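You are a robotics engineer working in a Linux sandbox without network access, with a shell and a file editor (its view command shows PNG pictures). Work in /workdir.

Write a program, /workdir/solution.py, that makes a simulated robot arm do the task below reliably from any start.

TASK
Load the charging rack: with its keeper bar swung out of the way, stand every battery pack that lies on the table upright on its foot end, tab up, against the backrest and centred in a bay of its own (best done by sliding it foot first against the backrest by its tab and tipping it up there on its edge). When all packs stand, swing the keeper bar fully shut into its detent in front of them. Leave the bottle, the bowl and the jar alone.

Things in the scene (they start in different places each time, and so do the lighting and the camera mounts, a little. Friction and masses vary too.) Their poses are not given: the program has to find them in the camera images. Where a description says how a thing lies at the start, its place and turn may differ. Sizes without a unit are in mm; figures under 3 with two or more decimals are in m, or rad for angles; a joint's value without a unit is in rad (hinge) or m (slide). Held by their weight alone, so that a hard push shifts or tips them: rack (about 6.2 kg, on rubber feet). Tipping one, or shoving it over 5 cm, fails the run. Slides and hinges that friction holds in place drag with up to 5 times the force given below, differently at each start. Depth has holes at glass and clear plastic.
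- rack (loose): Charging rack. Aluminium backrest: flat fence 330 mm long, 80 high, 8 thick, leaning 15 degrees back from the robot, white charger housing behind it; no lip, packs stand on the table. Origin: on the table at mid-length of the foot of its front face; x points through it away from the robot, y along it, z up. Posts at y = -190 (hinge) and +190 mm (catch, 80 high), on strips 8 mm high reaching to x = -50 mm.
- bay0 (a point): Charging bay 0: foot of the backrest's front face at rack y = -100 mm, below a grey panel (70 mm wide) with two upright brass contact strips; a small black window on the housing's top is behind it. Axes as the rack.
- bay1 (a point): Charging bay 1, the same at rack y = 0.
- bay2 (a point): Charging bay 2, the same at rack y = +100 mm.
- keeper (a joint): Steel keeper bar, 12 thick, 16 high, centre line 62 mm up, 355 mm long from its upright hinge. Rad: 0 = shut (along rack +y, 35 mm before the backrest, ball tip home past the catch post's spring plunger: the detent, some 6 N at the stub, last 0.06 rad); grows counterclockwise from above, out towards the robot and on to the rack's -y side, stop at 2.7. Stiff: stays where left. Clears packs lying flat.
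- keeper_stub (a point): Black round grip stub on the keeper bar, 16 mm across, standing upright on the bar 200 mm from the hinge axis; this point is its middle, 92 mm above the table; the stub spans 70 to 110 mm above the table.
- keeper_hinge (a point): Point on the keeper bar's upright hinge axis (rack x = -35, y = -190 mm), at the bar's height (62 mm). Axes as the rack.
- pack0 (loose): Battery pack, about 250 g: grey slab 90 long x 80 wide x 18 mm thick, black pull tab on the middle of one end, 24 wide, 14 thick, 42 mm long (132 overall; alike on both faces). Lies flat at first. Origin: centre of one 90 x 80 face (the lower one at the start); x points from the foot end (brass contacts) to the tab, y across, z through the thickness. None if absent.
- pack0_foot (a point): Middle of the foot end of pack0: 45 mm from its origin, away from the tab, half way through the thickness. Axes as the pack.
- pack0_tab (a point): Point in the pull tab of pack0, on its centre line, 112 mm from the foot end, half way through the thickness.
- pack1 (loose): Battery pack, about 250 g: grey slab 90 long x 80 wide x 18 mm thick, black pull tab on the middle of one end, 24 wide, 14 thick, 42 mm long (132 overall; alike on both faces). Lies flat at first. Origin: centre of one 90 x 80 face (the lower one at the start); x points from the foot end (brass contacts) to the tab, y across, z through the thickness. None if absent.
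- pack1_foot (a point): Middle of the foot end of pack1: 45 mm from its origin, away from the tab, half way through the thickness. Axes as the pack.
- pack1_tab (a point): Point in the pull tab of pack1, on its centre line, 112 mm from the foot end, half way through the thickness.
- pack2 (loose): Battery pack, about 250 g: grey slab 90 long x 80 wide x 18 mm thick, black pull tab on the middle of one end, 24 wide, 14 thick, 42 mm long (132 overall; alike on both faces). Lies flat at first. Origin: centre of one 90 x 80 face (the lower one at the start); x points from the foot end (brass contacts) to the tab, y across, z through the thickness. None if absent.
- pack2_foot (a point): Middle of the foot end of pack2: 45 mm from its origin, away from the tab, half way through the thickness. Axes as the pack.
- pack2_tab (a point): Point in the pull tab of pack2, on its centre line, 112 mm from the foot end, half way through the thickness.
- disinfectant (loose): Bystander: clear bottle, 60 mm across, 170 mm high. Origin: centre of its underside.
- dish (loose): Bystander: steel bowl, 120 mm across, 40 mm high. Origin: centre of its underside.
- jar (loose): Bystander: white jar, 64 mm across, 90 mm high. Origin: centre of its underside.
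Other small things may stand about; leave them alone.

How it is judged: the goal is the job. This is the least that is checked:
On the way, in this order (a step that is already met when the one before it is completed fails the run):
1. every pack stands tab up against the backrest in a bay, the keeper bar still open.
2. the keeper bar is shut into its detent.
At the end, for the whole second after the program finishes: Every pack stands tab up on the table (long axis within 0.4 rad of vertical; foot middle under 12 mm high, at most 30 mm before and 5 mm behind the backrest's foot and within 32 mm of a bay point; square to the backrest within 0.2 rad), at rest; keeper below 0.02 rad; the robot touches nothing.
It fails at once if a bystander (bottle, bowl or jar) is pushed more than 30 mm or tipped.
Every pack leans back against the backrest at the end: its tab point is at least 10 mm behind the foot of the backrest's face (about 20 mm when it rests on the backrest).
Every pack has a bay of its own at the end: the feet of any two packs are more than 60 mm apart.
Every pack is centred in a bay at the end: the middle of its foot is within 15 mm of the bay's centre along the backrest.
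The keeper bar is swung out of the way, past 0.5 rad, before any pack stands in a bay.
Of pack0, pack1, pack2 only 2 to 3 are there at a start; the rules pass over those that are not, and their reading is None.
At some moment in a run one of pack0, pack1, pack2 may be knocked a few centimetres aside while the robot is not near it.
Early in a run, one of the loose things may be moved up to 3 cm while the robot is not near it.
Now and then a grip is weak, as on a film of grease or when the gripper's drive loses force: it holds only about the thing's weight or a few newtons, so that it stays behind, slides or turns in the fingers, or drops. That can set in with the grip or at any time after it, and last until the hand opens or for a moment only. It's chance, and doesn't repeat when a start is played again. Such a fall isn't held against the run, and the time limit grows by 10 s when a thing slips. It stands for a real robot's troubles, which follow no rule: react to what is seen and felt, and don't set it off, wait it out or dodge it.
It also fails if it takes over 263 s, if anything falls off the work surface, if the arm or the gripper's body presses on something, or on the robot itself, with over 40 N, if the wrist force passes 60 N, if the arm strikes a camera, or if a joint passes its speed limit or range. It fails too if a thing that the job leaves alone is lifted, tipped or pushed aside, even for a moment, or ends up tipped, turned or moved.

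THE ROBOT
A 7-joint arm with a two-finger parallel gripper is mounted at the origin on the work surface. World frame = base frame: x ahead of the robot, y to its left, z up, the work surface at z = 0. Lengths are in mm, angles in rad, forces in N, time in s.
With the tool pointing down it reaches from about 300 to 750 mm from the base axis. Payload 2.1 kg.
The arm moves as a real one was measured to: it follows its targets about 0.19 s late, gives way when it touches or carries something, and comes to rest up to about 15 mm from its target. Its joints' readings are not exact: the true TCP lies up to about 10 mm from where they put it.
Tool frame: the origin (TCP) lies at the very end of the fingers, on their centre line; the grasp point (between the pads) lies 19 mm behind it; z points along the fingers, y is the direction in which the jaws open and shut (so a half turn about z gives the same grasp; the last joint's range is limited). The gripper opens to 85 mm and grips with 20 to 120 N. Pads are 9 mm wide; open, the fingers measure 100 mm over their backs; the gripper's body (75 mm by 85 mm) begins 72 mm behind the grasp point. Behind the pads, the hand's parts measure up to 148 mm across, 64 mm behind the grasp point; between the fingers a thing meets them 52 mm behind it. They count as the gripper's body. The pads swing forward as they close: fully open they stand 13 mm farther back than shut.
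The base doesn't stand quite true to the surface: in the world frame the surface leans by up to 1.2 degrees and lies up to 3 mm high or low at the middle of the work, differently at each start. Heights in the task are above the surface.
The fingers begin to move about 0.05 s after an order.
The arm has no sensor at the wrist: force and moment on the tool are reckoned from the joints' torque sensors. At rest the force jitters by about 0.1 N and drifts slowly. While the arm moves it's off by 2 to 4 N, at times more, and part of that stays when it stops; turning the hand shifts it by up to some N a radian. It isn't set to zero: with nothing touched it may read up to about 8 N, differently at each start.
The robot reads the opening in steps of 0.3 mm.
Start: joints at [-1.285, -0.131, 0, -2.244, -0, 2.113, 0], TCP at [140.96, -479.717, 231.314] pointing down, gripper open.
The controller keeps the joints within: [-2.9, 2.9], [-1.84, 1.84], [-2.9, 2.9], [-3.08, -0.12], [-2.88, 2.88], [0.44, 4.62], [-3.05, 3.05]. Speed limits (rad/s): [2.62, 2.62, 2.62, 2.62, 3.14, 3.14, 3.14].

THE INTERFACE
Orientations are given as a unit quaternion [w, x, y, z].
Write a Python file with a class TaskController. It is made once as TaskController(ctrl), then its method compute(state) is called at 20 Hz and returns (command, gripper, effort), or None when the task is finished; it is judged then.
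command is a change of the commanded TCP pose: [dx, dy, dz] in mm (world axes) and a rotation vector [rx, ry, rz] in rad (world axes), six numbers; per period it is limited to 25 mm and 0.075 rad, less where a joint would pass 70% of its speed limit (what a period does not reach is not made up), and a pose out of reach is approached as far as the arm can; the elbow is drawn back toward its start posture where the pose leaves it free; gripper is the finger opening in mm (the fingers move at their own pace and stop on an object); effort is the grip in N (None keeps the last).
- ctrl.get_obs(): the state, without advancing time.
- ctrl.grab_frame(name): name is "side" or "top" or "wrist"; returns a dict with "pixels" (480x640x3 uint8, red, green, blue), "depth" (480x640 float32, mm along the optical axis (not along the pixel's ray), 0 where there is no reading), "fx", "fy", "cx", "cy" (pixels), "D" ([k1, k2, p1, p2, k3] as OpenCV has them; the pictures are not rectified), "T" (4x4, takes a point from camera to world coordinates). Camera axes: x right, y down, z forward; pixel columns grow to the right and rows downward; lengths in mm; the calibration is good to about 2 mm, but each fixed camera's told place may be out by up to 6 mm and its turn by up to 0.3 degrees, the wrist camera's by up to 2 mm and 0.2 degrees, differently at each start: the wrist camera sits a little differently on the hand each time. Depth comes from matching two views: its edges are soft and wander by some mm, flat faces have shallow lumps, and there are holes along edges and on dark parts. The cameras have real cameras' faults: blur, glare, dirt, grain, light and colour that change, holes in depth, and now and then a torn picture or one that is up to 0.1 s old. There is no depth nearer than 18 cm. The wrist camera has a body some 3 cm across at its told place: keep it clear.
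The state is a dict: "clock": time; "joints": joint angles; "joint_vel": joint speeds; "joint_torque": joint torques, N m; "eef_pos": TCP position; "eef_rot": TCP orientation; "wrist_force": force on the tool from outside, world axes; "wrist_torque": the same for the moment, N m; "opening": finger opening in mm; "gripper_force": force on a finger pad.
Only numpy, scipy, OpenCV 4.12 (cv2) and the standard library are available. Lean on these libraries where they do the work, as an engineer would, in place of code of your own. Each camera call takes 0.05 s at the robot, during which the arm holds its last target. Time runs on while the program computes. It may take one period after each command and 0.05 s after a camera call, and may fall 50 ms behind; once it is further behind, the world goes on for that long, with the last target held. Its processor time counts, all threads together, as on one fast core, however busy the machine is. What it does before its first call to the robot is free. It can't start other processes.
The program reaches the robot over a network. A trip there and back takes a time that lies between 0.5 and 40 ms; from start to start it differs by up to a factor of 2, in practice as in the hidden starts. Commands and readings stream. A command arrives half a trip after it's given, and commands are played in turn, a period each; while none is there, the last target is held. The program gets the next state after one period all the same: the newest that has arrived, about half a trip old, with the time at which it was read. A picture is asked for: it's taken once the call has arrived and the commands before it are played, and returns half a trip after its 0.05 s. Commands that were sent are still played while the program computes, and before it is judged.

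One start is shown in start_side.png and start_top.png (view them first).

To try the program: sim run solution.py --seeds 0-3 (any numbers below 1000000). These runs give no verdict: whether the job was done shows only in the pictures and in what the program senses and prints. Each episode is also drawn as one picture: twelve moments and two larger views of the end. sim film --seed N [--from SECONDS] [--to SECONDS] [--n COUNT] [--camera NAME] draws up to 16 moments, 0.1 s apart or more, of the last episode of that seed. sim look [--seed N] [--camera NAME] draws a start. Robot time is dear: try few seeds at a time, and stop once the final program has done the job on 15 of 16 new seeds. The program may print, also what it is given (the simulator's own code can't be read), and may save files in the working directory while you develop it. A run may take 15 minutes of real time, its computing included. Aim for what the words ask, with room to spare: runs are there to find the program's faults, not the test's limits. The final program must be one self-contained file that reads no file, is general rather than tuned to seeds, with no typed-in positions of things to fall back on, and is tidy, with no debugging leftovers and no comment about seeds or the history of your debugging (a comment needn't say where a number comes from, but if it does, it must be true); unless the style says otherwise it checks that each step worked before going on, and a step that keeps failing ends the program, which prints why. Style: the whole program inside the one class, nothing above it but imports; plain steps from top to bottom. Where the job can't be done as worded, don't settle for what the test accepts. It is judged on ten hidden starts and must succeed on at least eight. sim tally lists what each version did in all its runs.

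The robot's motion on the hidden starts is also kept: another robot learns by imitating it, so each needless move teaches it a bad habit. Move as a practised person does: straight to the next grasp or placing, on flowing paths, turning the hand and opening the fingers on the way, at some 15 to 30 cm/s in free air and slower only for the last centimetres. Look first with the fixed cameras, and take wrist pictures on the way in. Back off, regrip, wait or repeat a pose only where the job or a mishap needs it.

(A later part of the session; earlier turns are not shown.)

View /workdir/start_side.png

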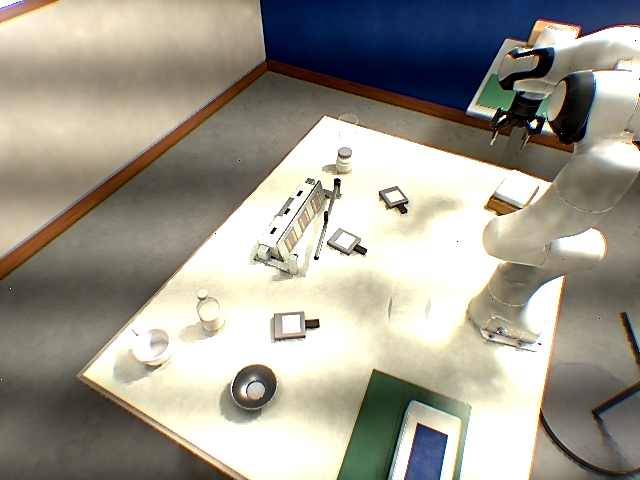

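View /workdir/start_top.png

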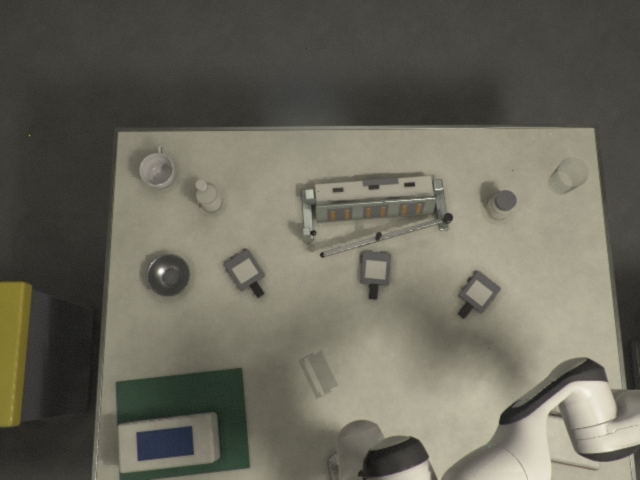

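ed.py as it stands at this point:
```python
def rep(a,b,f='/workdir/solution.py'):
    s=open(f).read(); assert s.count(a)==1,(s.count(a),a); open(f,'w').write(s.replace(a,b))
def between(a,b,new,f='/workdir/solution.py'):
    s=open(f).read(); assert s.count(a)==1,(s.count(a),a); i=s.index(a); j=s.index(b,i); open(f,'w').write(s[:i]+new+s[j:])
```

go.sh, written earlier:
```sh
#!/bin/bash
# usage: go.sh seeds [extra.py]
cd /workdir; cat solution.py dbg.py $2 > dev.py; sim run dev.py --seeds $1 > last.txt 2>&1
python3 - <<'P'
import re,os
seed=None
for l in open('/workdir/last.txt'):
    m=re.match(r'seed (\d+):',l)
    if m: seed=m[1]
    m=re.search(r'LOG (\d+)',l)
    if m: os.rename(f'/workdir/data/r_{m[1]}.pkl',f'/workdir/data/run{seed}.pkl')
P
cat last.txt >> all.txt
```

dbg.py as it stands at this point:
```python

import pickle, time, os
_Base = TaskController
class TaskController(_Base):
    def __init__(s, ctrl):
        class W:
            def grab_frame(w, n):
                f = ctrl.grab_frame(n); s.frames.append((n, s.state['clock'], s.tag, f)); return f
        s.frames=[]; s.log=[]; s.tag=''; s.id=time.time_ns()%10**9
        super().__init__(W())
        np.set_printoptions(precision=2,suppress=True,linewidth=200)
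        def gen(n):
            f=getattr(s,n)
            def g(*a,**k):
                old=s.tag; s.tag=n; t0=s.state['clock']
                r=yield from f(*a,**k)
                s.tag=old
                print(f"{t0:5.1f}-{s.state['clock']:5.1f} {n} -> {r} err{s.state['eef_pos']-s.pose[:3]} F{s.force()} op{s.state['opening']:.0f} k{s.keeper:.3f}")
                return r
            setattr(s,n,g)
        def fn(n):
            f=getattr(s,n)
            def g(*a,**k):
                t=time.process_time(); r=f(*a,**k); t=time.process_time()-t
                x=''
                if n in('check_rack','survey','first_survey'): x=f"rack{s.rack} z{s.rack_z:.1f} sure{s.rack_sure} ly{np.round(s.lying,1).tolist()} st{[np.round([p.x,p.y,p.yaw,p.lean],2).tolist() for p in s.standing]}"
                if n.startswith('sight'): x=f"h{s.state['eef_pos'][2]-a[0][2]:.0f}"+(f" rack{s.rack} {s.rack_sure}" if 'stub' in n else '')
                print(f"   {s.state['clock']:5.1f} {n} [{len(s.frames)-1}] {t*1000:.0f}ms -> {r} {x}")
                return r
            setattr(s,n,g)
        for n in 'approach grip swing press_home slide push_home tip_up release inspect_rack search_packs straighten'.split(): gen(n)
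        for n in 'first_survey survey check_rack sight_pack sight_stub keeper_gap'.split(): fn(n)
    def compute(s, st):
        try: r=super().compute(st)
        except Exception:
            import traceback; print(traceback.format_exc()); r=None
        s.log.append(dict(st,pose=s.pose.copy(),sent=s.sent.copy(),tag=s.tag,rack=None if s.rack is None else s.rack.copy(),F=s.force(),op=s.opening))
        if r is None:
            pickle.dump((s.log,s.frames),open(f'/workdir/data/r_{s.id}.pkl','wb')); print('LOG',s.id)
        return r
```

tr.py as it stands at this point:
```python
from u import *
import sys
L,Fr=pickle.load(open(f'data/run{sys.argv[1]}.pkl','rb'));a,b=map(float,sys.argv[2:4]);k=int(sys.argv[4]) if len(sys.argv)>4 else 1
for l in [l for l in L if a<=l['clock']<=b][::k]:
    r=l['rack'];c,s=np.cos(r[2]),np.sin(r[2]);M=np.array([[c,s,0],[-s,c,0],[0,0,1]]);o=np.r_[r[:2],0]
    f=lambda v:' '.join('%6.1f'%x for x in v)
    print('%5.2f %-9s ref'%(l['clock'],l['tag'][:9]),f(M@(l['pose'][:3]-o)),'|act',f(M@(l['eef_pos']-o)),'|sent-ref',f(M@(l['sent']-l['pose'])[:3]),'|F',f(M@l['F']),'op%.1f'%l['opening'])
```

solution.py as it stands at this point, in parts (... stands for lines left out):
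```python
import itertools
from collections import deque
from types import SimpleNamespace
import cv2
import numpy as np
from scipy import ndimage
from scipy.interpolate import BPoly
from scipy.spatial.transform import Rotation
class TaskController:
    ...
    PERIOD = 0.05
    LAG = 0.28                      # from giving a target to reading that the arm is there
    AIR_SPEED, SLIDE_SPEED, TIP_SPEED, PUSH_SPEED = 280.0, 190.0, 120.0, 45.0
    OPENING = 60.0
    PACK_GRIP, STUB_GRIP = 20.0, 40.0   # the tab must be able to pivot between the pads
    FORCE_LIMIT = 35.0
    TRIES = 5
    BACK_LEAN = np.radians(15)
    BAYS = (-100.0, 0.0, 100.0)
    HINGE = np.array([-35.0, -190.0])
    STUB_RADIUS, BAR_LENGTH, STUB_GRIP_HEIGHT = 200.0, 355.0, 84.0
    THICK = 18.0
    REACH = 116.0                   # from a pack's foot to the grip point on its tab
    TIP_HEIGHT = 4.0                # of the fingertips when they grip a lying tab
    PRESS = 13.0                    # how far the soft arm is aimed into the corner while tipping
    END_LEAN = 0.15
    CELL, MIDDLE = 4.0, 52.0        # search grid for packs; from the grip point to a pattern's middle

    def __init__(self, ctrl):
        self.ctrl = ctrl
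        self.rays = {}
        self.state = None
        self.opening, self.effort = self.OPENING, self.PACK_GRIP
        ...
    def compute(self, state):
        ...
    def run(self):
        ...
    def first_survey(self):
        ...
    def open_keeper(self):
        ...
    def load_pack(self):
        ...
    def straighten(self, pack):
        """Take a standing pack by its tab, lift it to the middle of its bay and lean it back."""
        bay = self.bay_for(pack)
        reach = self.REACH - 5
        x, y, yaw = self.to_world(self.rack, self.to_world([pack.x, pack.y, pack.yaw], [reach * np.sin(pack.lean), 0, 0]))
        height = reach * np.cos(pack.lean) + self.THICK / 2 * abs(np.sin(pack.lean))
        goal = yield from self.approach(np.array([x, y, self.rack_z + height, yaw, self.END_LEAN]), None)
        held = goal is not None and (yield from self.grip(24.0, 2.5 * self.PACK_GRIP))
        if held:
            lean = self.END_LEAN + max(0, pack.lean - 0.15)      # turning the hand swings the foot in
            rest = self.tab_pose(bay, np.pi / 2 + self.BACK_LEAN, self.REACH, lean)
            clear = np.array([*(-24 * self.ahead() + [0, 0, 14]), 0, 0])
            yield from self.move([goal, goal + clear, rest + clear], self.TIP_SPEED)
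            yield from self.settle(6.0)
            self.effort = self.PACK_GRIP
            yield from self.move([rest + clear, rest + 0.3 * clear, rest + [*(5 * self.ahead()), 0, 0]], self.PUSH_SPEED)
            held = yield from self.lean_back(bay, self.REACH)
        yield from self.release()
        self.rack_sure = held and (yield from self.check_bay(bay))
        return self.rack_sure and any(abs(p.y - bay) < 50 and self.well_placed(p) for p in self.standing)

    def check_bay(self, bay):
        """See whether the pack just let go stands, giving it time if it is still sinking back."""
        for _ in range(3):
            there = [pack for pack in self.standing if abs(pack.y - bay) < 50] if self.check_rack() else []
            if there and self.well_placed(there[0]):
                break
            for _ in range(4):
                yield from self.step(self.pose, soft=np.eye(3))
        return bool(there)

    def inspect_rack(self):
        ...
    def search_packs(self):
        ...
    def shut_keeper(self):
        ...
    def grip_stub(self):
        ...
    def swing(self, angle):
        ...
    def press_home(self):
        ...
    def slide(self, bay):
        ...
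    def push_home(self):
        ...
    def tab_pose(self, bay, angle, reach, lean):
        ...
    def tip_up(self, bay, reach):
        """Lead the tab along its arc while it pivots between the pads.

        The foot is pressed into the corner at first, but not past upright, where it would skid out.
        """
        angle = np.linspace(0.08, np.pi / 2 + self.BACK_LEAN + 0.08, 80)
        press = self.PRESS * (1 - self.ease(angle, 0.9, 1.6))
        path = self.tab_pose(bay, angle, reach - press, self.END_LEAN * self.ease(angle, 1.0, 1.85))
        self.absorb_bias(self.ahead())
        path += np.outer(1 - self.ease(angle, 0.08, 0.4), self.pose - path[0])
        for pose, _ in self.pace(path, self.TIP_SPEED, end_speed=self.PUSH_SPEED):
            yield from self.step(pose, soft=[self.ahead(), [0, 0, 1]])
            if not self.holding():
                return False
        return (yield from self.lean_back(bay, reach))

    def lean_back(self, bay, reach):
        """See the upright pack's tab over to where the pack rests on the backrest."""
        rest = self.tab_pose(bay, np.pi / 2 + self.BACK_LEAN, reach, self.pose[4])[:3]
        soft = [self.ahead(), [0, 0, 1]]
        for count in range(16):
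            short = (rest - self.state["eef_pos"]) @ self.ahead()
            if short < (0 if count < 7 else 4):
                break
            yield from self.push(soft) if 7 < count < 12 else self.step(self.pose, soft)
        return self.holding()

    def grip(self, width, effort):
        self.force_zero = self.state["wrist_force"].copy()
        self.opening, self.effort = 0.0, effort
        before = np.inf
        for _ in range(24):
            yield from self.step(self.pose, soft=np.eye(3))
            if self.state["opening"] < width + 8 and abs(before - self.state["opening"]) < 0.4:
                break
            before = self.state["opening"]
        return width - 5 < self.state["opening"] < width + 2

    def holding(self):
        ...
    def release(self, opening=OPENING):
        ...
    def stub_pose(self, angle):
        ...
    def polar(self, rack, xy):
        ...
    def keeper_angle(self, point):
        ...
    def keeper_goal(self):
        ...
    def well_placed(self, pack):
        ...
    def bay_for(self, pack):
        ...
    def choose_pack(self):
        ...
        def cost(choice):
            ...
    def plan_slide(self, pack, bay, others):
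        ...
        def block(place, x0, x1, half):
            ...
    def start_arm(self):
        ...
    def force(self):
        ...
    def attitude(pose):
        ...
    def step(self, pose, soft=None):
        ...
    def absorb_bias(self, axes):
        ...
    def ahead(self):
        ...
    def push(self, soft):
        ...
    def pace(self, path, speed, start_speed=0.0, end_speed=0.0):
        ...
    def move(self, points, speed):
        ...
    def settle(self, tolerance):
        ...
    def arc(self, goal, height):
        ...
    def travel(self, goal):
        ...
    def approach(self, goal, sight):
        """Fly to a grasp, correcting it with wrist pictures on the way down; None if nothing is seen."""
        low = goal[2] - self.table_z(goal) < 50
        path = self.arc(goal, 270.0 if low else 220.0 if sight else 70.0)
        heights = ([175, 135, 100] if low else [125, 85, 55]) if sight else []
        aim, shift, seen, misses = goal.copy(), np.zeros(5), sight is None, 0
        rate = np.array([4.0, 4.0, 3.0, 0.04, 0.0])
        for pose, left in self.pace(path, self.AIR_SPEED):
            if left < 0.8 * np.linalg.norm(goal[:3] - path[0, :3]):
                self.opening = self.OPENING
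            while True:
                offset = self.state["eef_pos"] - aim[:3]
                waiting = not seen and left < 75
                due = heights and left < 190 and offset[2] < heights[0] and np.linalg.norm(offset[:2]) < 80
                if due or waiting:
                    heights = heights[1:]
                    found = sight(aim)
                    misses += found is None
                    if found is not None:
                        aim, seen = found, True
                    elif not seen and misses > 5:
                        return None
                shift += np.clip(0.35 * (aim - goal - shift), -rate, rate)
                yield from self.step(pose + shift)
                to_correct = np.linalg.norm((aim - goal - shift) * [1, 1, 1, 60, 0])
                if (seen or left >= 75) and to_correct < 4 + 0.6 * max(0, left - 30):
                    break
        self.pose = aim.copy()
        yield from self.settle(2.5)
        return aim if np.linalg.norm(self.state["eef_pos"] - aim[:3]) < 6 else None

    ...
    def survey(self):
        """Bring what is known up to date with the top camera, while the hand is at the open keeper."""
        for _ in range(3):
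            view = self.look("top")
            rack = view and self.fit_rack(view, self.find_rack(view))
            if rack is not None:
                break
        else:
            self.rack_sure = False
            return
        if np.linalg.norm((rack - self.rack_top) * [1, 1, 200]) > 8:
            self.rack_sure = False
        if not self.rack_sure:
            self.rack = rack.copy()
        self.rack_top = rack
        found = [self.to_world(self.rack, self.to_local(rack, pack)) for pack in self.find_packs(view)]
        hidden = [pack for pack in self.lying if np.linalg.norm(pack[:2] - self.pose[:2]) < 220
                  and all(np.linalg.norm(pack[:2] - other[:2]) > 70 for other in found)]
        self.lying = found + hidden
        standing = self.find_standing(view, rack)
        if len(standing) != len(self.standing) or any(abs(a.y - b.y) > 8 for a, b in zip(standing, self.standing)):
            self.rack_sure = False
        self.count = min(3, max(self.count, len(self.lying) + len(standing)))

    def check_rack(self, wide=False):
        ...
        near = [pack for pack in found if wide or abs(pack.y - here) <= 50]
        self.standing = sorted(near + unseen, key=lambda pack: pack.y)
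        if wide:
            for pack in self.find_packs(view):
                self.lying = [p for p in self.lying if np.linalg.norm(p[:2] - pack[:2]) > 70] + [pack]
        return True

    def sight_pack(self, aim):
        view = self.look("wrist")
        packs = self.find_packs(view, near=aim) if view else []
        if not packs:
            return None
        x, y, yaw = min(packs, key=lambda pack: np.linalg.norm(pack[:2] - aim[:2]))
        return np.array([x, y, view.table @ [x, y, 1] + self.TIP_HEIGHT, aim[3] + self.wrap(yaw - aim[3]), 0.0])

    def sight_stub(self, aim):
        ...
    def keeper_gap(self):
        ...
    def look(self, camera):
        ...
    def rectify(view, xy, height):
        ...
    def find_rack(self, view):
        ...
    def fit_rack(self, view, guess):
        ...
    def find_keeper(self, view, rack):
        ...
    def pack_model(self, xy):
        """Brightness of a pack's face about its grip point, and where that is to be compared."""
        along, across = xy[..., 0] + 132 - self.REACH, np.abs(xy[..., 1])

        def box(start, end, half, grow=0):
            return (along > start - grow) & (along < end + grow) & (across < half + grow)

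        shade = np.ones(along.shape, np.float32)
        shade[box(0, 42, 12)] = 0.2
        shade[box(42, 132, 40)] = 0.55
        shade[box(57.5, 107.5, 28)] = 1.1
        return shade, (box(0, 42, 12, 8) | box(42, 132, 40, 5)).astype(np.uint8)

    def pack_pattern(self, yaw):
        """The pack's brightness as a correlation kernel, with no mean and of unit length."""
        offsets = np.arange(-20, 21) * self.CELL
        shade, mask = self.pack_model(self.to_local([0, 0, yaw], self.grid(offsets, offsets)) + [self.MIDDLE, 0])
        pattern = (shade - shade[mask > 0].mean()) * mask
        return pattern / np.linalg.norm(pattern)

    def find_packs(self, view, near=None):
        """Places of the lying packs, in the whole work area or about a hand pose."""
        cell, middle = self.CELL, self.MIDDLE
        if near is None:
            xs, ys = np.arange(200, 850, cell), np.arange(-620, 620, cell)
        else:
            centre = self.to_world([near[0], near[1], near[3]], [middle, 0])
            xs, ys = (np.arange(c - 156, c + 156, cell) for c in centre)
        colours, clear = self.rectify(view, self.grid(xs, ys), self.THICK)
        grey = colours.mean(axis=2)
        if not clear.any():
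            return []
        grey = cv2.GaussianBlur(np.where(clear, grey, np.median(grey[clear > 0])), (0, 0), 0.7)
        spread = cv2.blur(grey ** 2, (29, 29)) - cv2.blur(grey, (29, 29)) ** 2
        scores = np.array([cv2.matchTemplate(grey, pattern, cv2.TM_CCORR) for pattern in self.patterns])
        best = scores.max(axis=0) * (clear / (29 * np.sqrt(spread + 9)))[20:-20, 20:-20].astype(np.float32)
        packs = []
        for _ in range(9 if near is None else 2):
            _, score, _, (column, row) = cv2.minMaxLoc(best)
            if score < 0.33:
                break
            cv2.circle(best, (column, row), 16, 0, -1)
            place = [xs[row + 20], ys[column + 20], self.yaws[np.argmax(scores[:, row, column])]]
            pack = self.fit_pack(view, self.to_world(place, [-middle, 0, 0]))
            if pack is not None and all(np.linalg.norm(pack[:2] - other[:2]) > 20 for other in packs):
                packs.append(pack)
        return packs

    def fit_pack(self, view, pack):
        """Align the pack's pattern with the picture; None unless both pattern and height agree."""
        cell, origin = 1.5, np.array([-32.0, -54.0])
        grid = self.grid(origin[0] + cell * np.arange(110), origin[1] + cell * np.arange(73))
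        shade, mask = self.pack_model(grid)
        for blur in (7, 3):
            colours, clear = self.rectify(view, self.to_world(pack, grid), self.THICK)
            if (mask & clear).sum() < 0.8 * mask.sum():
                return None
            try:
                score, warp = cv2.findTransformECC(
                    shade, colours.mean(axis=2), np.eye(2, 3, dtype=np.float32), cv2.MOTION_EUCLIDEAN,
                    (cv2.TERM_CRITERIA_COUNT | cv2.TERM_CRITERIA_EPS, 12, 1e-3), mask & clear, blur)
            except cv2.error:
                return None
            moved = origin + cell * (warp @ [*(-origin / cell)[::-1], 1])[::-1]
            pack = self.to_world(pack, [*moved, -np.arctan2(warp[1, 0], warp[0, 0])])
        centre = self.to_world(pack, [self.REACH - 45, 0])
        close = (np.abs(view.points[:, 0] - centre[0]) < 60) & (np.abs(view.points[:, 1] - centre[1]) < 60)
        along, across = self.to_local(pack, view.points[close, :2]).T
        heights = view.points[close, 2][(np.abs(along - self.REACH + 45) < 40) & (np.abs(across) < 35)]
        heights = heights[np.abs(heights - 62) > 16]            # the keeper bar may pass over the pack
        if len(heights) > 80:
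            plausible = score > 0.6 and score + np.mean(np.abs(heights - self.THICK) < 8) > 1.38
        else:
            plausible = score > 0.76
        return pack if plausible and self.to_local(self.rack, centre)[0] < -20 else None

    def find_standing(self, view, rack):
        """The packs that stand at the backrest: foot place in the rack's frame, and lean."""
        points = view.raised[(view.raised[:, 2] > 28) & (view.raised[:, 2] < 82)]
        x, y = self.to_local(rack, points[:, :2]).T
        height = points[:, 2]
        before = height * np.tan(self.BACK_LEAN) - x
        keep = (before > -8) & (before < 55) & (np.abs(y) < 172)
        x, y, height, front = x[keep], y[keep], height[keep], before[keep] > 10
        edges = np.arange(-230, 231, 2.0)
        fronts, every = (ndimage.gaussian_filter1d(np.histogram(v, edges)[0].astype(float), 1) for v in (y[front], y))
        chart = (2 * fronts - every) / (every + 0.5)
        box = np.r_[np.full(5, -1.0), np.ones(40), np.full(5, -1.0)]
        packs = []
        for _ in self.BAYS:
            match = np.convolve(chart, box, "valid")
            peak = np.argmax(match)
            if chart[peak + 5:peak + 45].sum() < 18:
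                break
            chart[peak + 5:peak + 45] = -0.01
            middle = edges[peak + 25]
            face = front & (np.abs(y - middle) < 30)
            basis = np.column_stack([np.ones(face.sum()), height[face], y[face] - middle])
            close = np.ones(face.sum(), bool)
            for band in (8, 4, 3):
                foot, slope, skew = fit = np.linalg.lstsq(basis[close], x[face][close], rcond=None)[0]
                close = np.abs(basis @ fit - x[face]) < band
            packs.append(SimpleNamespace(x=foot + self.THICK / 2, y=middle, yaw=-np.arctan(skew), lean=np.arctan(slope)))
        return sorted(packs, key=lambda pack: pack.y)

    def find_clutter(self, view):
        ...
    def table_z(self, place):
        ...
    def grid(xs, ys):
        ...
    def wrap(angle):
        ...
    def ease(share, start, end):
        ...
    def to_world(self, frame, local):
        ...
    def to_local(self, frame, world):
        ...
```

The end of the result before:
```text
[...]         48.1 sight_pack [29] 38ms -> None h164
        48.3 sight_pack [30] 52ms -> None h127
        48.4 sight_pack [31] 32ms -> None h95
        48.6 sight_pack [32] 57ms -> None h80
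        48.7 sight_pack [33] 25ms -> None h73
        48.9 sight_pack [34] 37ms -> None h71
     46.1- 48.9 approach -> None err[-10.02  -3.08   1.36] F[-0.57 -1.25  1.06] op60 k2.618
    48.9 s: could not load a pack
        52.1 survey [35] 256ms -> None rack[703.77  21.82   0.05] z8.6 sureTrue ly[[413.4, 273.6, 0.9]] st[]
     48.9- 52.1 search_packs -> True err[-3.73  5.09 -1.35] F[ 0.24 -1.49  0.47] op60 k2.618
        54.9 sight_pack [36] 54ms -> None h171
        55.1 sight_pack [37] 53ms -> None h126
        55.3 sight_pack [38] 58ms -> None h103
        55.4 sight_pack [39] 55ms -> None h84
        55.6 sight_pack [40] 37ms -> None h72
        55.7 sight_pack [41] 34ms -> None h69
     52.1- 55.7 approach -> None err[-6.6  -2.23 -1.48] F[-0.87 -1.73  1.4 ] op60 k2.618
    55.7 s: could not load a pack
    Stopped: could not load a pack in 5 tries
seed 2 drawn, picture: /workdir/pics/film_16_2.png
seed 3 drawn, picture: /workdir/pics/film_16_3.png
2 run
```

```bash
cd /workdir; ls -la data | grep r_; rm data/r_*; sim film --seed 3 --from 14.3 --to 17.5 --n 16 --camera wrist;  sim film --seed 3 --from 25.9 --to 27 --n 4 --camera wrist; ls -t pics | head -3
```

```text
-rw-r--r-- 1 agent agent 67108864 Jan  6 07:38 r_692006877.pkl
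-rw-r--r-- 1 agent agent 67108864 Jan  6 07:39 r_692226282.pkl
picture: /workdir/pics/part_1_3.png
picture: /workdir/pics/part_2_3.png
part_2_3.png
part_1_3.png
film_16_3.png
```

View /workdir/pics/part_1_3.png

View /workdir/pics/part_2_3.png

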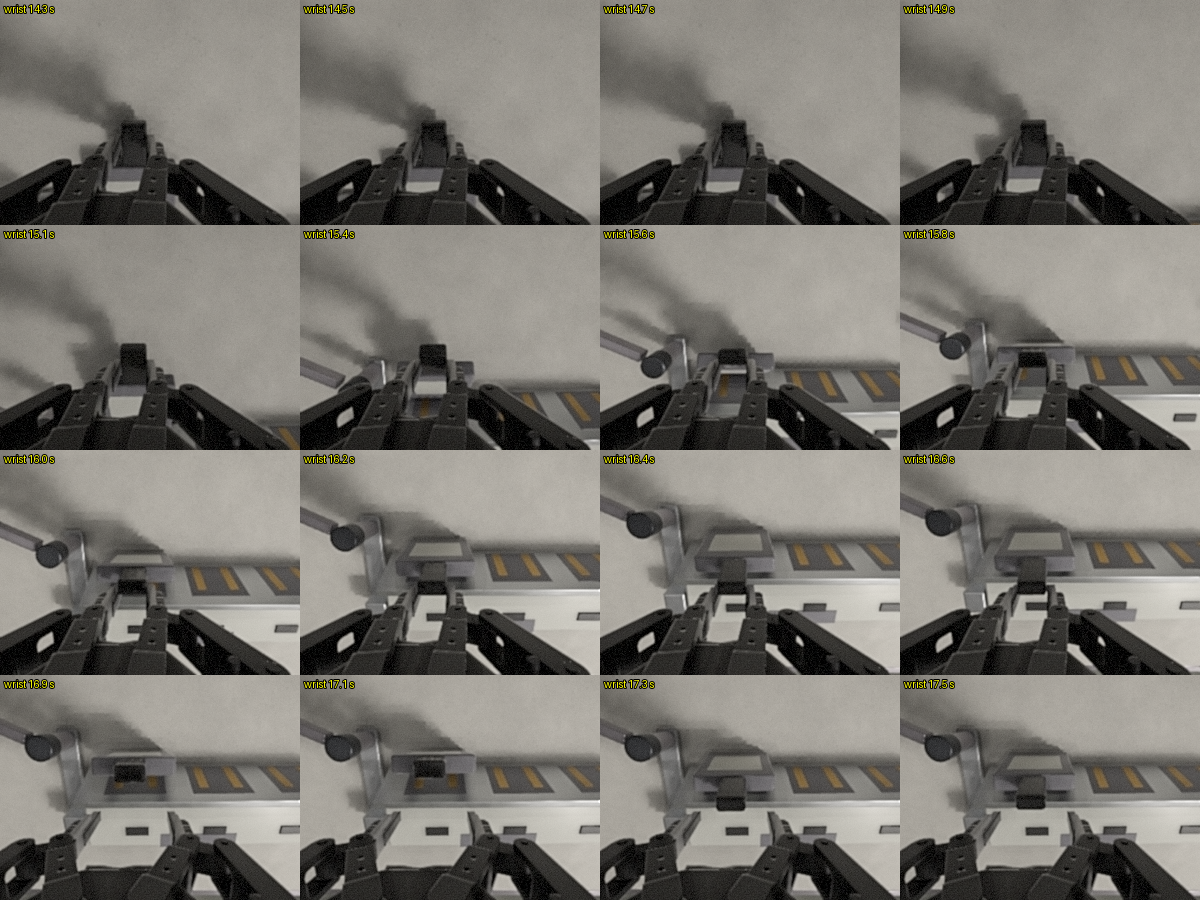

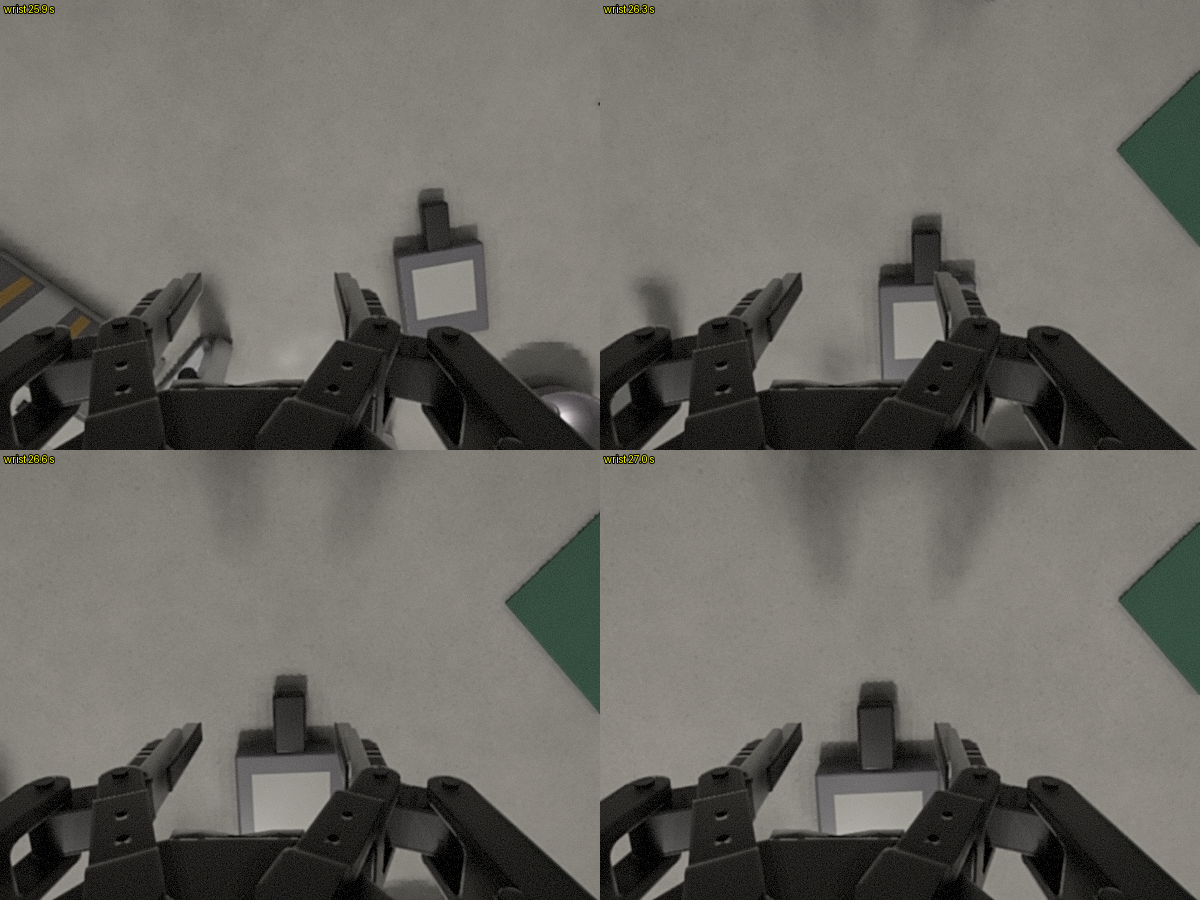

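```bash
cd /workdir; python3 - <<'E'
from ed import *
rep("    END_LEAN = 0.15\n","    CREEP = 8.0                     # how far the fingertips get ahead of the tab as it pivots\n    END_LEAN = 0.12\n")
rep("""        self.absorb_bias(self.ahead())
        path +=""","""        path[:, :3] += np.outer(self.ease(angle, 0.8, 1.9), self.CREEP * self.ahead())
        self.absorb_bias(self.ahead())
        path +=""")
rep("return (yield from self.lean_back(bay, reach))","return (yield from self.lean_back(bay))")
rep("held = yield from self.lean_back(bay, self.REACH)","held = yield from self.lean_back(bay)")
between("    def lean_back(self","    def grip(self",'''    def lean_back(self, bay):
        """See that the pack in the fingers rests on the backrest, and push it on if it does not yet."""
        for _ in range(3):
            for _ in range(5):
                yield from self.step(self.pose, soft=[self.ahead(), [0, 0, 1]])
            pack = self.see_bay(bay)
            if not self.holding():
                return False
            if pack is not None and pack.lean > self.BACK_LEAN - 0.035:
                break
            short = 4.0 if pack is None else min(25.0, (self.BACK_LEAN - pack.lean) * self.REACH + 2)
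            for _ in range(round(short / (self.PUSH_SPEED * self.PERIOD))):
                yield from self.push(soft=[self.ahead(), [0, 0, 1]])
        return self.holding()

''')
rep("""            there = [pack for pack in self.standing if abs(pack.y - bay) < 50] if self.check_rack() else []
            if there and self.well_placed(there[0]):""","""            pack = self.see_bay(bay)
            if pack is not None and self.well_placed(pack):""")
rep("        return bool(there)\n","        return pack is not None\n")
rep("    def sight_pack(self",'''    def see_bay(self, bay):
        """The pack that the wrist camera shows standing in the bay under the hand, if any."""
        packs = self.standing if self.check_rack() else []
        return next((pack for pack in packs if abs(pack.y - bay) < 50), None)

    def sight_pack(self''')
rep("found = [self.to_world(self.rack, self.to_local(rack, pack)) for pack in self.find_packs(view)]","found = [pack + [*(self.rack - rack)[:2], 0] for pack in self.find_packs(view)]")
# looks by distance
rep("heights = ([175, 135, 100] if low else [125, 85, 55]) if sight else []","distances = ([225, 155, 105] if low else [160, 100, 60]) if sight else []")
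rep("""                offset = self.state["eef_pos"] - aim[:3]
""","""                distance = np.linalg.norm(self.state["eef_pos"] - aim[:3])
""")
rep("""                due = heights and left < 190 and offset[2] < heights[0] and np.linalg.norm(offset[:2]) < 80
                if due or waiting:
                    heights = heights[1:]""","""                if waiting or (distances and max(distance, left + 20) < distances[0]):
                    distances = distances[1:]""")
between("    def fit_pack(self","        centre = self.to_world(pack, [self.REACH - 45, 0])",'''    def fit_pack(self, view, pack):
        """Align the pack's pattern with the picture; None unless both pattern and height agree."""
        if self.flatness(view, pack) < 0.3:
            return None
        cell, origin = 1.5, np.array([-32.0, -54.0])
        grid = self.grid(origin[0] + cell * np.arange(110), origin[1] + cell * np.arange(73))
        shade, whole, label = self.pack_model(grid)
        for blur, mask in ((7, whole), (3, label if view.wrist else whole)):
            colours, clear = self.rectify(view, self.to_world(pack, grid), self.THICK)
            if (mask & clear).sum() < 0.5 * mask.sum():
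                return None
            try:
                score, warp = cv2.findTransformECC(
                    shade, colours.mean(axis=2), np.eye(2, 3, dtype=np.float32), cv2.MOTION_EUCLIDEAN,
                    (cv2.TERM_CRITERIA_COUNT | cv2.TERM_CRITERIA_EPS, 12, 1e-3), mask & clear, blur)
            except cv2.error:
                return None
            if score < 0.55:
                return None
            moved = origin + cell * (warp @ [*(-origin / cell)[::-1], 1])[::-1]
            pack = self.to_world(pack, [*moved, -np.arctan2(warp[1, 0], warp[0, 0])])
        before_rack = self.to_local(self.rack, self.to_world(pack, [self.MIDDLE, 0]))[0] < -20
        return pack if before_rack and score > 0.7 and score + self.flatness(view, pack) > 1.5 else None

    def flatness(self, view, pack):
        """The share of the depth readings on a supposed pack that have a lying pack's height."""
''')
between("        heights = heights[np.abs(heights - 62) > 16]","    def find_standing",'''        heights = heights[np.abs(heights - 62) > 16]            # the keeper bar may pass over the pack
        return np.mean(np.abs(heights - self.THICK) < 8) if len(heights) > 80 else 0.74

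''')
rep("        return shade, (box(0, 42, 12, 8) | box(42, 132, 40, 5)).astype(np.uint8)","""        whole = box(0, 42, 12, 8) | box(42, 132, 40, 5)
        return shade, whole.astype(np.uint8), box(57.5, 107.5, 28, 7).astype(np.uint8)""")
rep("shade, mask = self.pack_model(self.to_local","shade, mask, _ = self.pack_model(self.to_local")
rep("and where that is to be compared.","with masks of the whole and of its label.")
rep("9 if near is None else 2","9 if near is None else 3")
rep("if score < 0.33:","if score < 0.25 or (packs and near is not None):")
E
python3 - <<'E'
from ed import *
rep("""            pickle.dump((s.log,s.frames),open(f'/workdir/data/r_{s.id}.pkl','wb')); print('LOG',s.id)""",
"""            for *_,f in s.frames[:90]:
                f['pixels']=cv2.imencode('.jpg',f['pixels'],[1,97,cv2.IMWRITE_JPEG_SAMPLING_FACTOR,cv2.IMWRITE_JPEG_SAMPLING_FACTOR_444])[1]; f['depth']=cv2.imencode('.png',np.clip(f['depth']*8,0,65535).astype(np.uint16))[1]
            pickle.dump((s.log,s.frames[:90]),open(f'/workdir/data/r_{s.id}.pkl','wb')); print('LOG',s.id)""",'dbg.py')
rep("try: r=super().compute(st)","try: r=super().compute(st) if st['clock']<s.TMAX else None",'dbg.py')
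rep("class TaskController(_Base):\n","class TaskController(_Base):\n    TMAX=120\n",'dbg.py')
E
cat >> u.py <<'E'
def run(n):
    L,Fr=pickle.load(open(f'/workdir/data/run{n}.pkl','rb'))
    for *_,f in Fr:
        if f['pixels'].ndim<3: f['pixels']=cv2.imdecode(f['pixels'],1); f['depth']=cv2.imdecode(f['depth'],-1).astype(np.float32)/8
    return L,Fr
class C:
    def __init__(s,f=None): s.f=f
    def grab_frame(s,n): return s.f
E
sed -i "s/pickle.load(open(f'data\/run{sys.argv\[1\]}.pkl','rb'))/run(sys.argv[1])/" tr.py fr.py; echo "TaskController.TMAX=40" > short.py; OMP_NUM_THREADS=1 python3 t1.py | grep -v side | cut -c1-170; ./go.sh 2-3 short.py; cat last.txt
```

```text
0 [678.732  45.017  -0.137] 0.411 goal 1.85 [[440.99, 252.13, 0.0], [477.52, -4.39, -0.01]] (np.int64(1), -100.0) 0.17 0.008
1 [660.598 -15.524   0.159] 0.316 goal 2.09 [[428.0, -87.47, -0.23], [343.32, -294.25, -0.67]] (np.int64(0), 0.0) 0.13 0.007
2 [678.848 -79.486  -0.134] 0.525 goal 2.1 [[404.87, -210.85, -0.46], [415.9, 375.0, 0.33], [462.99, 53.5, -0.42]] (np.int64(0), -100.0) 0.17 0.012
3 [698.6    22.358   0.033] 0.809 goal 2.65 [[443.61, -363.71, -0.02], [414.76, 281.1, 0.89]] (np.int64(0), -100.0) 0.2 0.013
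4 [653.62  -37.378  -0.141] 0.311 goal 2.65 [[476.07, 200.95, 0.34], [382.68, -302.4, -1.02], [441.13, -56.01, -0.35]] (np.int64(2), 0.0) 0.19 0.018
5 [639.252  89.109  -0.057] 0.777 goal 2.65 [[400.99, -298.32, -0.62], [362.03, 378.87, 0.31], [441.27, 19.31, -0.47]] (np.int64(2), 0.0) 0.19 0.016
6 [693.347 -81.399  -0.02 ] 0.935 goal 2.43 [[517.56, 115.78, 0.85], [469.46, -282.65, -0.38]] (np.int64(1), -100.0) 0.2 0.011
7 [700.7   -82.978  -0.096] 0.744 goal 1.85 [[453.08, 84.6, 0.56], [371.85, 182.58, 0.44], [390.6, -183.79, -0.45]] (np.int64(2), -100.0) 0.17 0.011
8 [666.549  41.222   0.086] 0.705 goal 2.25 [[364.45, 224.75, 0.22], [392.87, -216.79, -0.67]] (np.int64(1), -100.0) 0.14 0.008
9 [717.86   58.397   0.089] 0.417 goal 2.11 [[534.91, -92.44, 0.52], [381.71, 295.36, 0.26], [392.44, -196.02, -0.1]] (np.int64(0), 0.0) 0.16 0.01
10 [693.848 -25.863  -0.119] 0.268 goal 2.65 [[314.07, 284.99, 0.49], [413.2, -302.75, -0.14], [529.35, 4.59, 0.36]] (np.int64(1), -100.0) 0.15 0.012
11 [ 613.732 -116.054   -0.139] 0.925 goal 2.48 [[488.17, 281.91, 0.19], [421.08, 148.28, -0.06], [316.83, -346.67, -0.84]] (np.int64(2), -100.0) 0.15 0.011
[698.6    22.358   0.033] [520.671 -35.484  78.802  -0.729   0.   ]
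a [ 444.727 -372.112    3.436    0.038    0.   ] 0.017 0.038 None None
b None 0.006 0.022 [701.497  24.454   0.05 ] [522.172 -34.996  86.781  -0.709   0.   ]
c None 0.007 0.024 [703.47   23.518   0.05 ] [528.178 -34.445  86.527  -0.734   0.   ]
d [ 445.229 -369.31     3.399    0.043    0.   ] 0.006 0.034 None None
e [ 444.91  -367.978    3.189    0.055    0.   ] 0.005 0.034 None None
seed 2: ran (41.44 s, 0.14 s of it while the program computed)
  peaks (forces smoothed over 0.04 s; joint_speed as a share of its limit): {'wrist_N': 10.57, 'joint_speed': 0.47}
  printed:
         0.0 first_survey [0] 214ms -> None rack[678.85 -79.49  -0.13] z0.2 sureFalse ly[[404.9, -210.8, -0.5], [415.9, 375.0, 0.3], [463.0, 53.5, -0.4]] st[]
         2.5 sight_stub [1] 24ms -> [541.98 -89.68  84.15  -1.15   0.  ] h139 rack[677.83 -87.42  -0.1 ] True
         2.7 sight_stub [2] 25ms -> [543.09 -88.09  84.39  -1.15   0.  ] h89 rack[678.45 -85.97  -0.1 ] True
         2.9 sight_stub [3] 23ms -> [542.92 -86.84  84.21  -1.16   0.  ] h54 rack[678.1  -85.97  -0.1 ] True
      0.0-  3.7 approach -> [542.92 -86.84  84.21  -1.16   0.  ] err[-1.88  1.42 -0.69] F[ 0.5  -1.12  0.64] op60 k0.515
      3.7-  4.1 grip -> True err[ 1.52 -1.16 -0.88] F[-2.22  0.3   3.07] op14 k0.515
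      4.1-  6.4 swing -> True err[-6.85  5.55 -0.47] F[-3.7   4.43  0.09] op14 k1.971
      6.4-  6.9 release -> None err[-3.05  1.74 -0.42] F[-1.6   1.93 -0.86] op59 k1.971
         6.9 survey [4] 157ms -> None rack[678.1  -85.97  -0.1 ] z3.1 sureTrue ly[[416.8, 368.7, 0.3], [463.5, 47.4, -0.4], [404.9, -210.8, -0.5]] st[]
         8.0 sight_pack [5] 44ms -> [ 399.67 -222.79    0.15   -0.43    0.  ] h180
         8.5 sight_pack [6] 46ms -> [ 402.43 -222.03    1.2    -0.42    0.  ] h153
         8.7 sight_pack [7] 36ms -> [ 400.67 -218.      1.57   -0.42    0.  ] h103
      6.9-  9.9 approach -> [ 400.67 -218.      1.57   -0.42    0.  ] err[ 0.36  2.02 -0.06] F[-1.09  1.27 -1.66] op60 k1.971
      9.9- 10.3 grip -> True err[ 2.25 -0.05  0.95] F[-2.13  1.28  5.09] op23 k1.971
     10.3- 11.6 slide -> True err[-16.4   -1.49  -2.76] F[-0.18  1.15 -1.96] op23 k1.971
     11.6- 12.4 push_home -> 119.17402920532706 err[-14.88   1.16  -1.99] F[-3.36  1.17 -0.38] op23 k1.971
        14.5 check_rack [8] 27ms -> True rack[674.64 -87.64  -0.1 ] z0.7 sureTrue ly[[416.8, 368.7, 0.3], [463.5, 47.4, -0.4]] st[[-9.31, -98.0, 0.0, 0.22]]
        15.0 check_rack [9] 17ms -> True rack[674.63 -87.63  -0.1 ] z0.6 sureTrue ly[[416.8, 368.7, 0.3], [463.5, 47.4, -0.4]] st[[-12.49, -98.0, -0.0, 0.3]]
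     12.4- 15.0 tip_up -> True err[-10.82   1.48  -5.01] F[-1.98  1.65 -1.31] op22 k1.971
     15.0- 15.5 release -> None err[-3.91 -2.5  -0.27] F[0.4  1.67 2.14] op59 k1.971
        15.5 check_rack [10] 26ms -> True rack[674.42 -87.61  -0.1 ] z0.4 sureTrue ly[[416.8, 368.7, 0.3], [463.5, 47.4, -0.4]] st[[-9.95, -98.0, -0.0, 0.27]]
        17.0 sight_pack [11] 51ms -> [463.16  45.51   3.42  -0.43   0.  ] h181
        17.4 sight_pack [12] 43ms -> [464.84  47.48   4.76  -0.42   0.  ] h145
        17.6 sight_pack [13] 48ms -> [464.94  48.69   5.4   -0.41   0.  ] h99
     15.5- 18.7 approach -> [464.94  48.69   5.4   -0.41   0.  ] err[-1.33  1.36 -0.58] F[0.37 0.11 0.85] op60 k1.971
     18.7- 19.1 grip -> True err[2.3  0.92 0.82] F[-3.66  0.72  5.6 ] op23 k1.971
     19.1- 20.5 slide -> True err[-16.17   2.32  -0.71] F[ 0.37 -0.07 -2.65] op23 k1.971
     20.5- 21.5 push_home -> 108.84545395087072 err[-15.84   0.85  -1.57] F[-4.53  0.31 -1.22] op23 k1.971
        23.5 check_rack [14] 22ms -> True rack[677.2  -85.88  -0.1 ] z2.5 sureTrue ly[[416.8, 368.7, 0.3]] st[[-9.95, -98.0, -0.0, 0.27], [-7.74, 0.0, -0.0, 0.13]]
        24.2 check_rack [15] 17ms -> True rack[677.47 -86.41  -0.1 ] z2.4 sureTrue ly[[416.8, 368.7, 0.3]] st[[-9.95, -98.0, -0.0, 0.27], [-16.25, -2.0, 0.0, 0.34]]
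     21.5- 24.2 tip_up -> True err[-10.08   1.59  -2.84] F[-1.41  0.8  -0.79] op20 k1.971
     24.2- 24.7 release -> None err[-3.81 -3.25  0.65] F[ 0.35 -0.4   0.71] op58 k1.971
        24.7 check_rack [16] 24ms -> True rack[677.41 -86.4   -0.1 ] z2.2 sureTrue ly[[416.8, 368.7, 0.3]] st[[-9.95, -98.0, -0.0, 0.27], [-15.38, -2.0, 0.0, 0.33]]
        26.8 sight_pack [17] 53ms -> [416.77 375.45   8.26   0.31   0.  ] h171
        27.3 sight_pack [18] 46ms -> [418.62 375.4    9.86   0.34   0.  ] h137
        27.5 sight_pack [19] 45ms -> [418.27 377.53  10.44   0.33   0.  ] h97
     24.7- 28.5 approach -> [418.27 377.53  10.44   0.33   0.  ] err[-0.86 -1.23 -1.11] F[ 0.04 -0.39  0.11] op60 k1.971
     28.5- 28.9 grip -> True err[3.02 1.11 0.72] F[-2.76 -2.01  6.19] op23 k1.971
     28.9- 31.5 slide -> True err[-21.84   1.84   6.39] F[-0.22  1.49 -3.19] op23 k1.971
     31.5- 32.6 push_home -> 108.25253140680275 err[-17.3    2.88  -0.15] F[-6.68  0.22  0.95] op23 k1.971
        34.6 check_rack [20] 23ms -> True rack[671.37 -85.79  -0.17] z3.7 sureTrue ly[] st[[-9.95, -98.0, -0.0, 0.27], [-15.38, -2.0, 0.0, 0.33]]
     32.6- 34.6 tip_up -> False err[-11.25   2.28  -0.3 ] F[-0.21  0.77 -0.45] op0 k1.971
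     34.6- 35.2 release -> None err[-4.15 -0.56 -1.32] F[-1.13  0.52 -0.36] op59 k1.971
    35.2 s: could not load a pack
        36.6 check_rack [21] 81ms -> True rack[679.69 -87.18  -0.1 ] z3.3 sureTrue ly[] st[[-9.79, -100.0, -0.0, 0.26], [-16.0, 0.0, -0.01, 0.33]]
     35.2- 36.6 inspect_rack -> True err[ 2.06  5.16 -2.31] F[ 0.   -0.45 -0.63] op60 k1.971
        38.7 survey [22] 154ms -> None rack[657.32 -96.89   0.  ] z3.3 sureFalse ly[] st[[-9.79, -100.0, -0.0, 0.26], [-16.0, 0.0, -0.01, 0.33]]
     36.6- 38.7 search_packs -> False err[1.68 6.6  3.51] F[0.01 1.47 0.08] op60 k1.971
    38.7 s: could not find every pack
    LOG 372443931
seed 3: ran (41.48 s, 0.32 s of it while the program computed)
  peaks (forces smoothed over 0.04 s; joint_speed as a share of its limit): {'wrist_N': 9.17, 'joint_speed': 0.47}
  printed:
         0.0 first_survey [0] 235ms -> None rack[698.6   22.36   0.03] z-1.8 sureFalse ly[[443.6, -363.7, -0.0], [414.8, 281.1, 0.9]] st[]
         2.6 sight_stub [1] 36ms -> [521.94 -34.44  85.86  -0.71   0.  ] h140 rack[699.68  27.4    0.05] True
         2.8 sight_stub [2] 21ms -> [522.28 -33.09  86.1   -0.73   0.  ] h91 rack[699.68  23.45   0.05] True
         3.1 sight_stub [3] 21ms -> [522.59 -32.19  85.87  -0.73   0.  ] h55 rack[699.68  23.45   0.05] True
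      0.0-  3.8 approach -> [522.59 -32.19  85.87  -0.73   0.  ] err[-0.71  1.35 -0.49] F[-0.79  0.13 -1.2 ] op60 k0.792
      3.8-  4.3 grip -> True err[ 1.15  0.18 -3.06] F[-3.93  0.9   3.73] op14 k0.792
      4.3-  6.9 swing -> True err[-8.1  -0.45 -4.8 ] F[-4.53 -1.43 -5.57] op14 k2.615
      6.9-  7.4 release -> None err[ 0.56 -2.31  0.88] F[-1.39 -1.94 -0.36] op59 k2.615
         7.4 survey [4] 177ms -> None rack[699.68  23.45   0.05] z7.1 sureTrue ly[[417.8, 281.8, 0.9], [443.6, -363.7, -0.0]] st[]
         8.8 sight_pack [5] 54ms -> [ 445.33 -373.14    3.5     0.04    0.  ] h189
         9.4 sight_pack [6] 44ms -> [ 445.47 -370.32    3.33    0.04    0.  ] h150
         9.7 sight_pack [7] 47ms -> [ 446.14 -369.46    3.38    0.05    0.  ] h102
      7.4- 10.8 approach -> [ 446.14 -369.46    3.38    0.05    0.  ] err[-1.08  1.32 -0.49] F[-0.64 -0.38 -0.23] op60 k2.615
     10.8- 11.2 grip -> True err[ 2.94 -0.91  1.16] F[-3.2   2.42  5.57] op23 k2.615
     11.2- 13.3 slide -> True err[-23.45   0.6    6.35] F[-1.5   0.11 -1.7 ] op23 k2.615
     13.3- 14.5 push_home -> 107.62330206280008 err[-23.55  -2.17  -2.2 ] F[-7.17 -0.15 -0.43] op23 k2.615
     14.5- 16.3 tip_up -> False err[-32.58  -2.63   3.45] F[-0.48 -0.29  0.56] op7 k2.615
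     16.3- 17.0 release -> None err[ 1.75 -2.97 -3.45] F[-0.34  0.13 -0.16] op59 k2.615
    17.0 s: could not load a pack
        18.3 check_rack [8] 63ms -> True rack[703.61  21.63   0.05] z8.6 sureTrue ly[[417.8, 281.8, 0.9]] st[[-6.6, -98.0, 0.02, -0.05]]
     17.0- 18.3 inspect_rack -> True err[ 2.7  -5.45 -0.73] F[ 1.56 -0.88  0.71] op60 k2.615
     18.3- 20.0 approach -> [696.31 -76.93 119.93   0.07   0.12] err[-0.73 -1.79  0.14] F[0.44 1.05 1.1 ] op60 k2.615
     20.0- 20.4 grip -> True err[ 3.86 -0.1   2.95] F[-1.45 -0.88 -0.2 ] op21 k2.615
        22.5 check_rack [9] 26ms -> True rack[699.54  20.43   0.05] z5.4 sureTrue ly[[417.8, 281.8, 0.9]] st[[-8.71, -100.0, 0.0, 0.24]]
     22.5- 23.0 release -> None err[-4.29 -3.3   2.51] F[ 0.08 -1.37 -0.73] op58 k2.615
        23.0 check_rack [10] 17ms -> True rack[699.3   20.42   0.05] z5.3 sureTrue ly[[417.8, 281.8, 0.9]] st[[-8.97, -100.0, 0.0, 0.25]]
     18.3- 23.0 straighten -> True err[-4.29 -3.3   2.51] F[ 0.08 -1.37 -0.73] op58 k2.615
        25.0 sight_pack [11] 50ms -> [422.74 280.4    3.48   0.92   0.  ] h179
        25.5 sight_pack [12] 37ms -> None h141
        25.7 sight_pack [13] 50ms -> [422.21 286.89   5.67   0.9    0.  ] h103
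     23.0- 26.8 approach -> [422.21 286.89   5.67   0.9    0.  ] err[-0.79 -0.82 -1.87] F[-0.57 -2.72 -1.09] op60 k2.615
     26.8- 27.2 grip -> True err[ 3.16  0.78 -0.19] F[-2.51 -1.71  5.53] op23 k2.615
     27.2- 29.6 slide -> True err[-23.21  -4.02   6.76] F[ 0.31  1.1  -0.5 ] op23 k2.615
     29.6- 30.8 push_home -> None err[-18.42  -0.69  -1.28] F[-4.85  1.1  -0.06] op22 k2.615
     30.8- 31.3 release -> None err[-5.17 -4.1  -1.54] F[0.51 1.48 0.54] op59 k2.615
    31.3 s: could not load a pack
        32.9 check_rack [14] 77ms -> True rack[703.62  22.64   0.05] z8.7 sureTrue ly[[562.2, -27.9, 0.0], [583.6, 108.3, 0.0]] st[]
     31.3- 32.9 inspect_rack -> True err[-3.37  4.51 -3.98] F[1.24 1.35 0.37] op60 k2.615
        33.9 sight_pack [15] 34ms -> [587.11 110.06   8.48   0.04   0.  ] h220
        34.1 sight_pack [16] 37ms -> [585.86 111.92   8.63   0.05   0.  ] h147
        34.4 sight_pack [17] 50ms -> [585.14 113.27   8.6    0.05   0.  ] h103
     32.9- 35.6 approach -> [585.14 113.27   8.6    0.05   0.  ] err[-1.36 -0.46 -0.2 ] F[0.59 1.43 0.52] op60 k2.615
     35.6- 36.0 grip -> True err[1.27 0.52 1.66] F[-2.82 -1.48  4.78] op23 k2.615
     36.0- 37.7 slide -> True err[-27.67   2.46   6.43] F[-1.34 -0.57 -2.07] op23 k2.615
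     37.7- 38.2 push_home -> 110.86331564584901 err[-18.38   0.08  -0.96] F[-5.31 -1.33  0.37] op23 k2.615
    LOG 603791222
seed 2 drawn, picture: /workdir/pics/film_18_2.png
seed 3 drawn, picture: /workdir/pics/film_18_3.png
2 run
```

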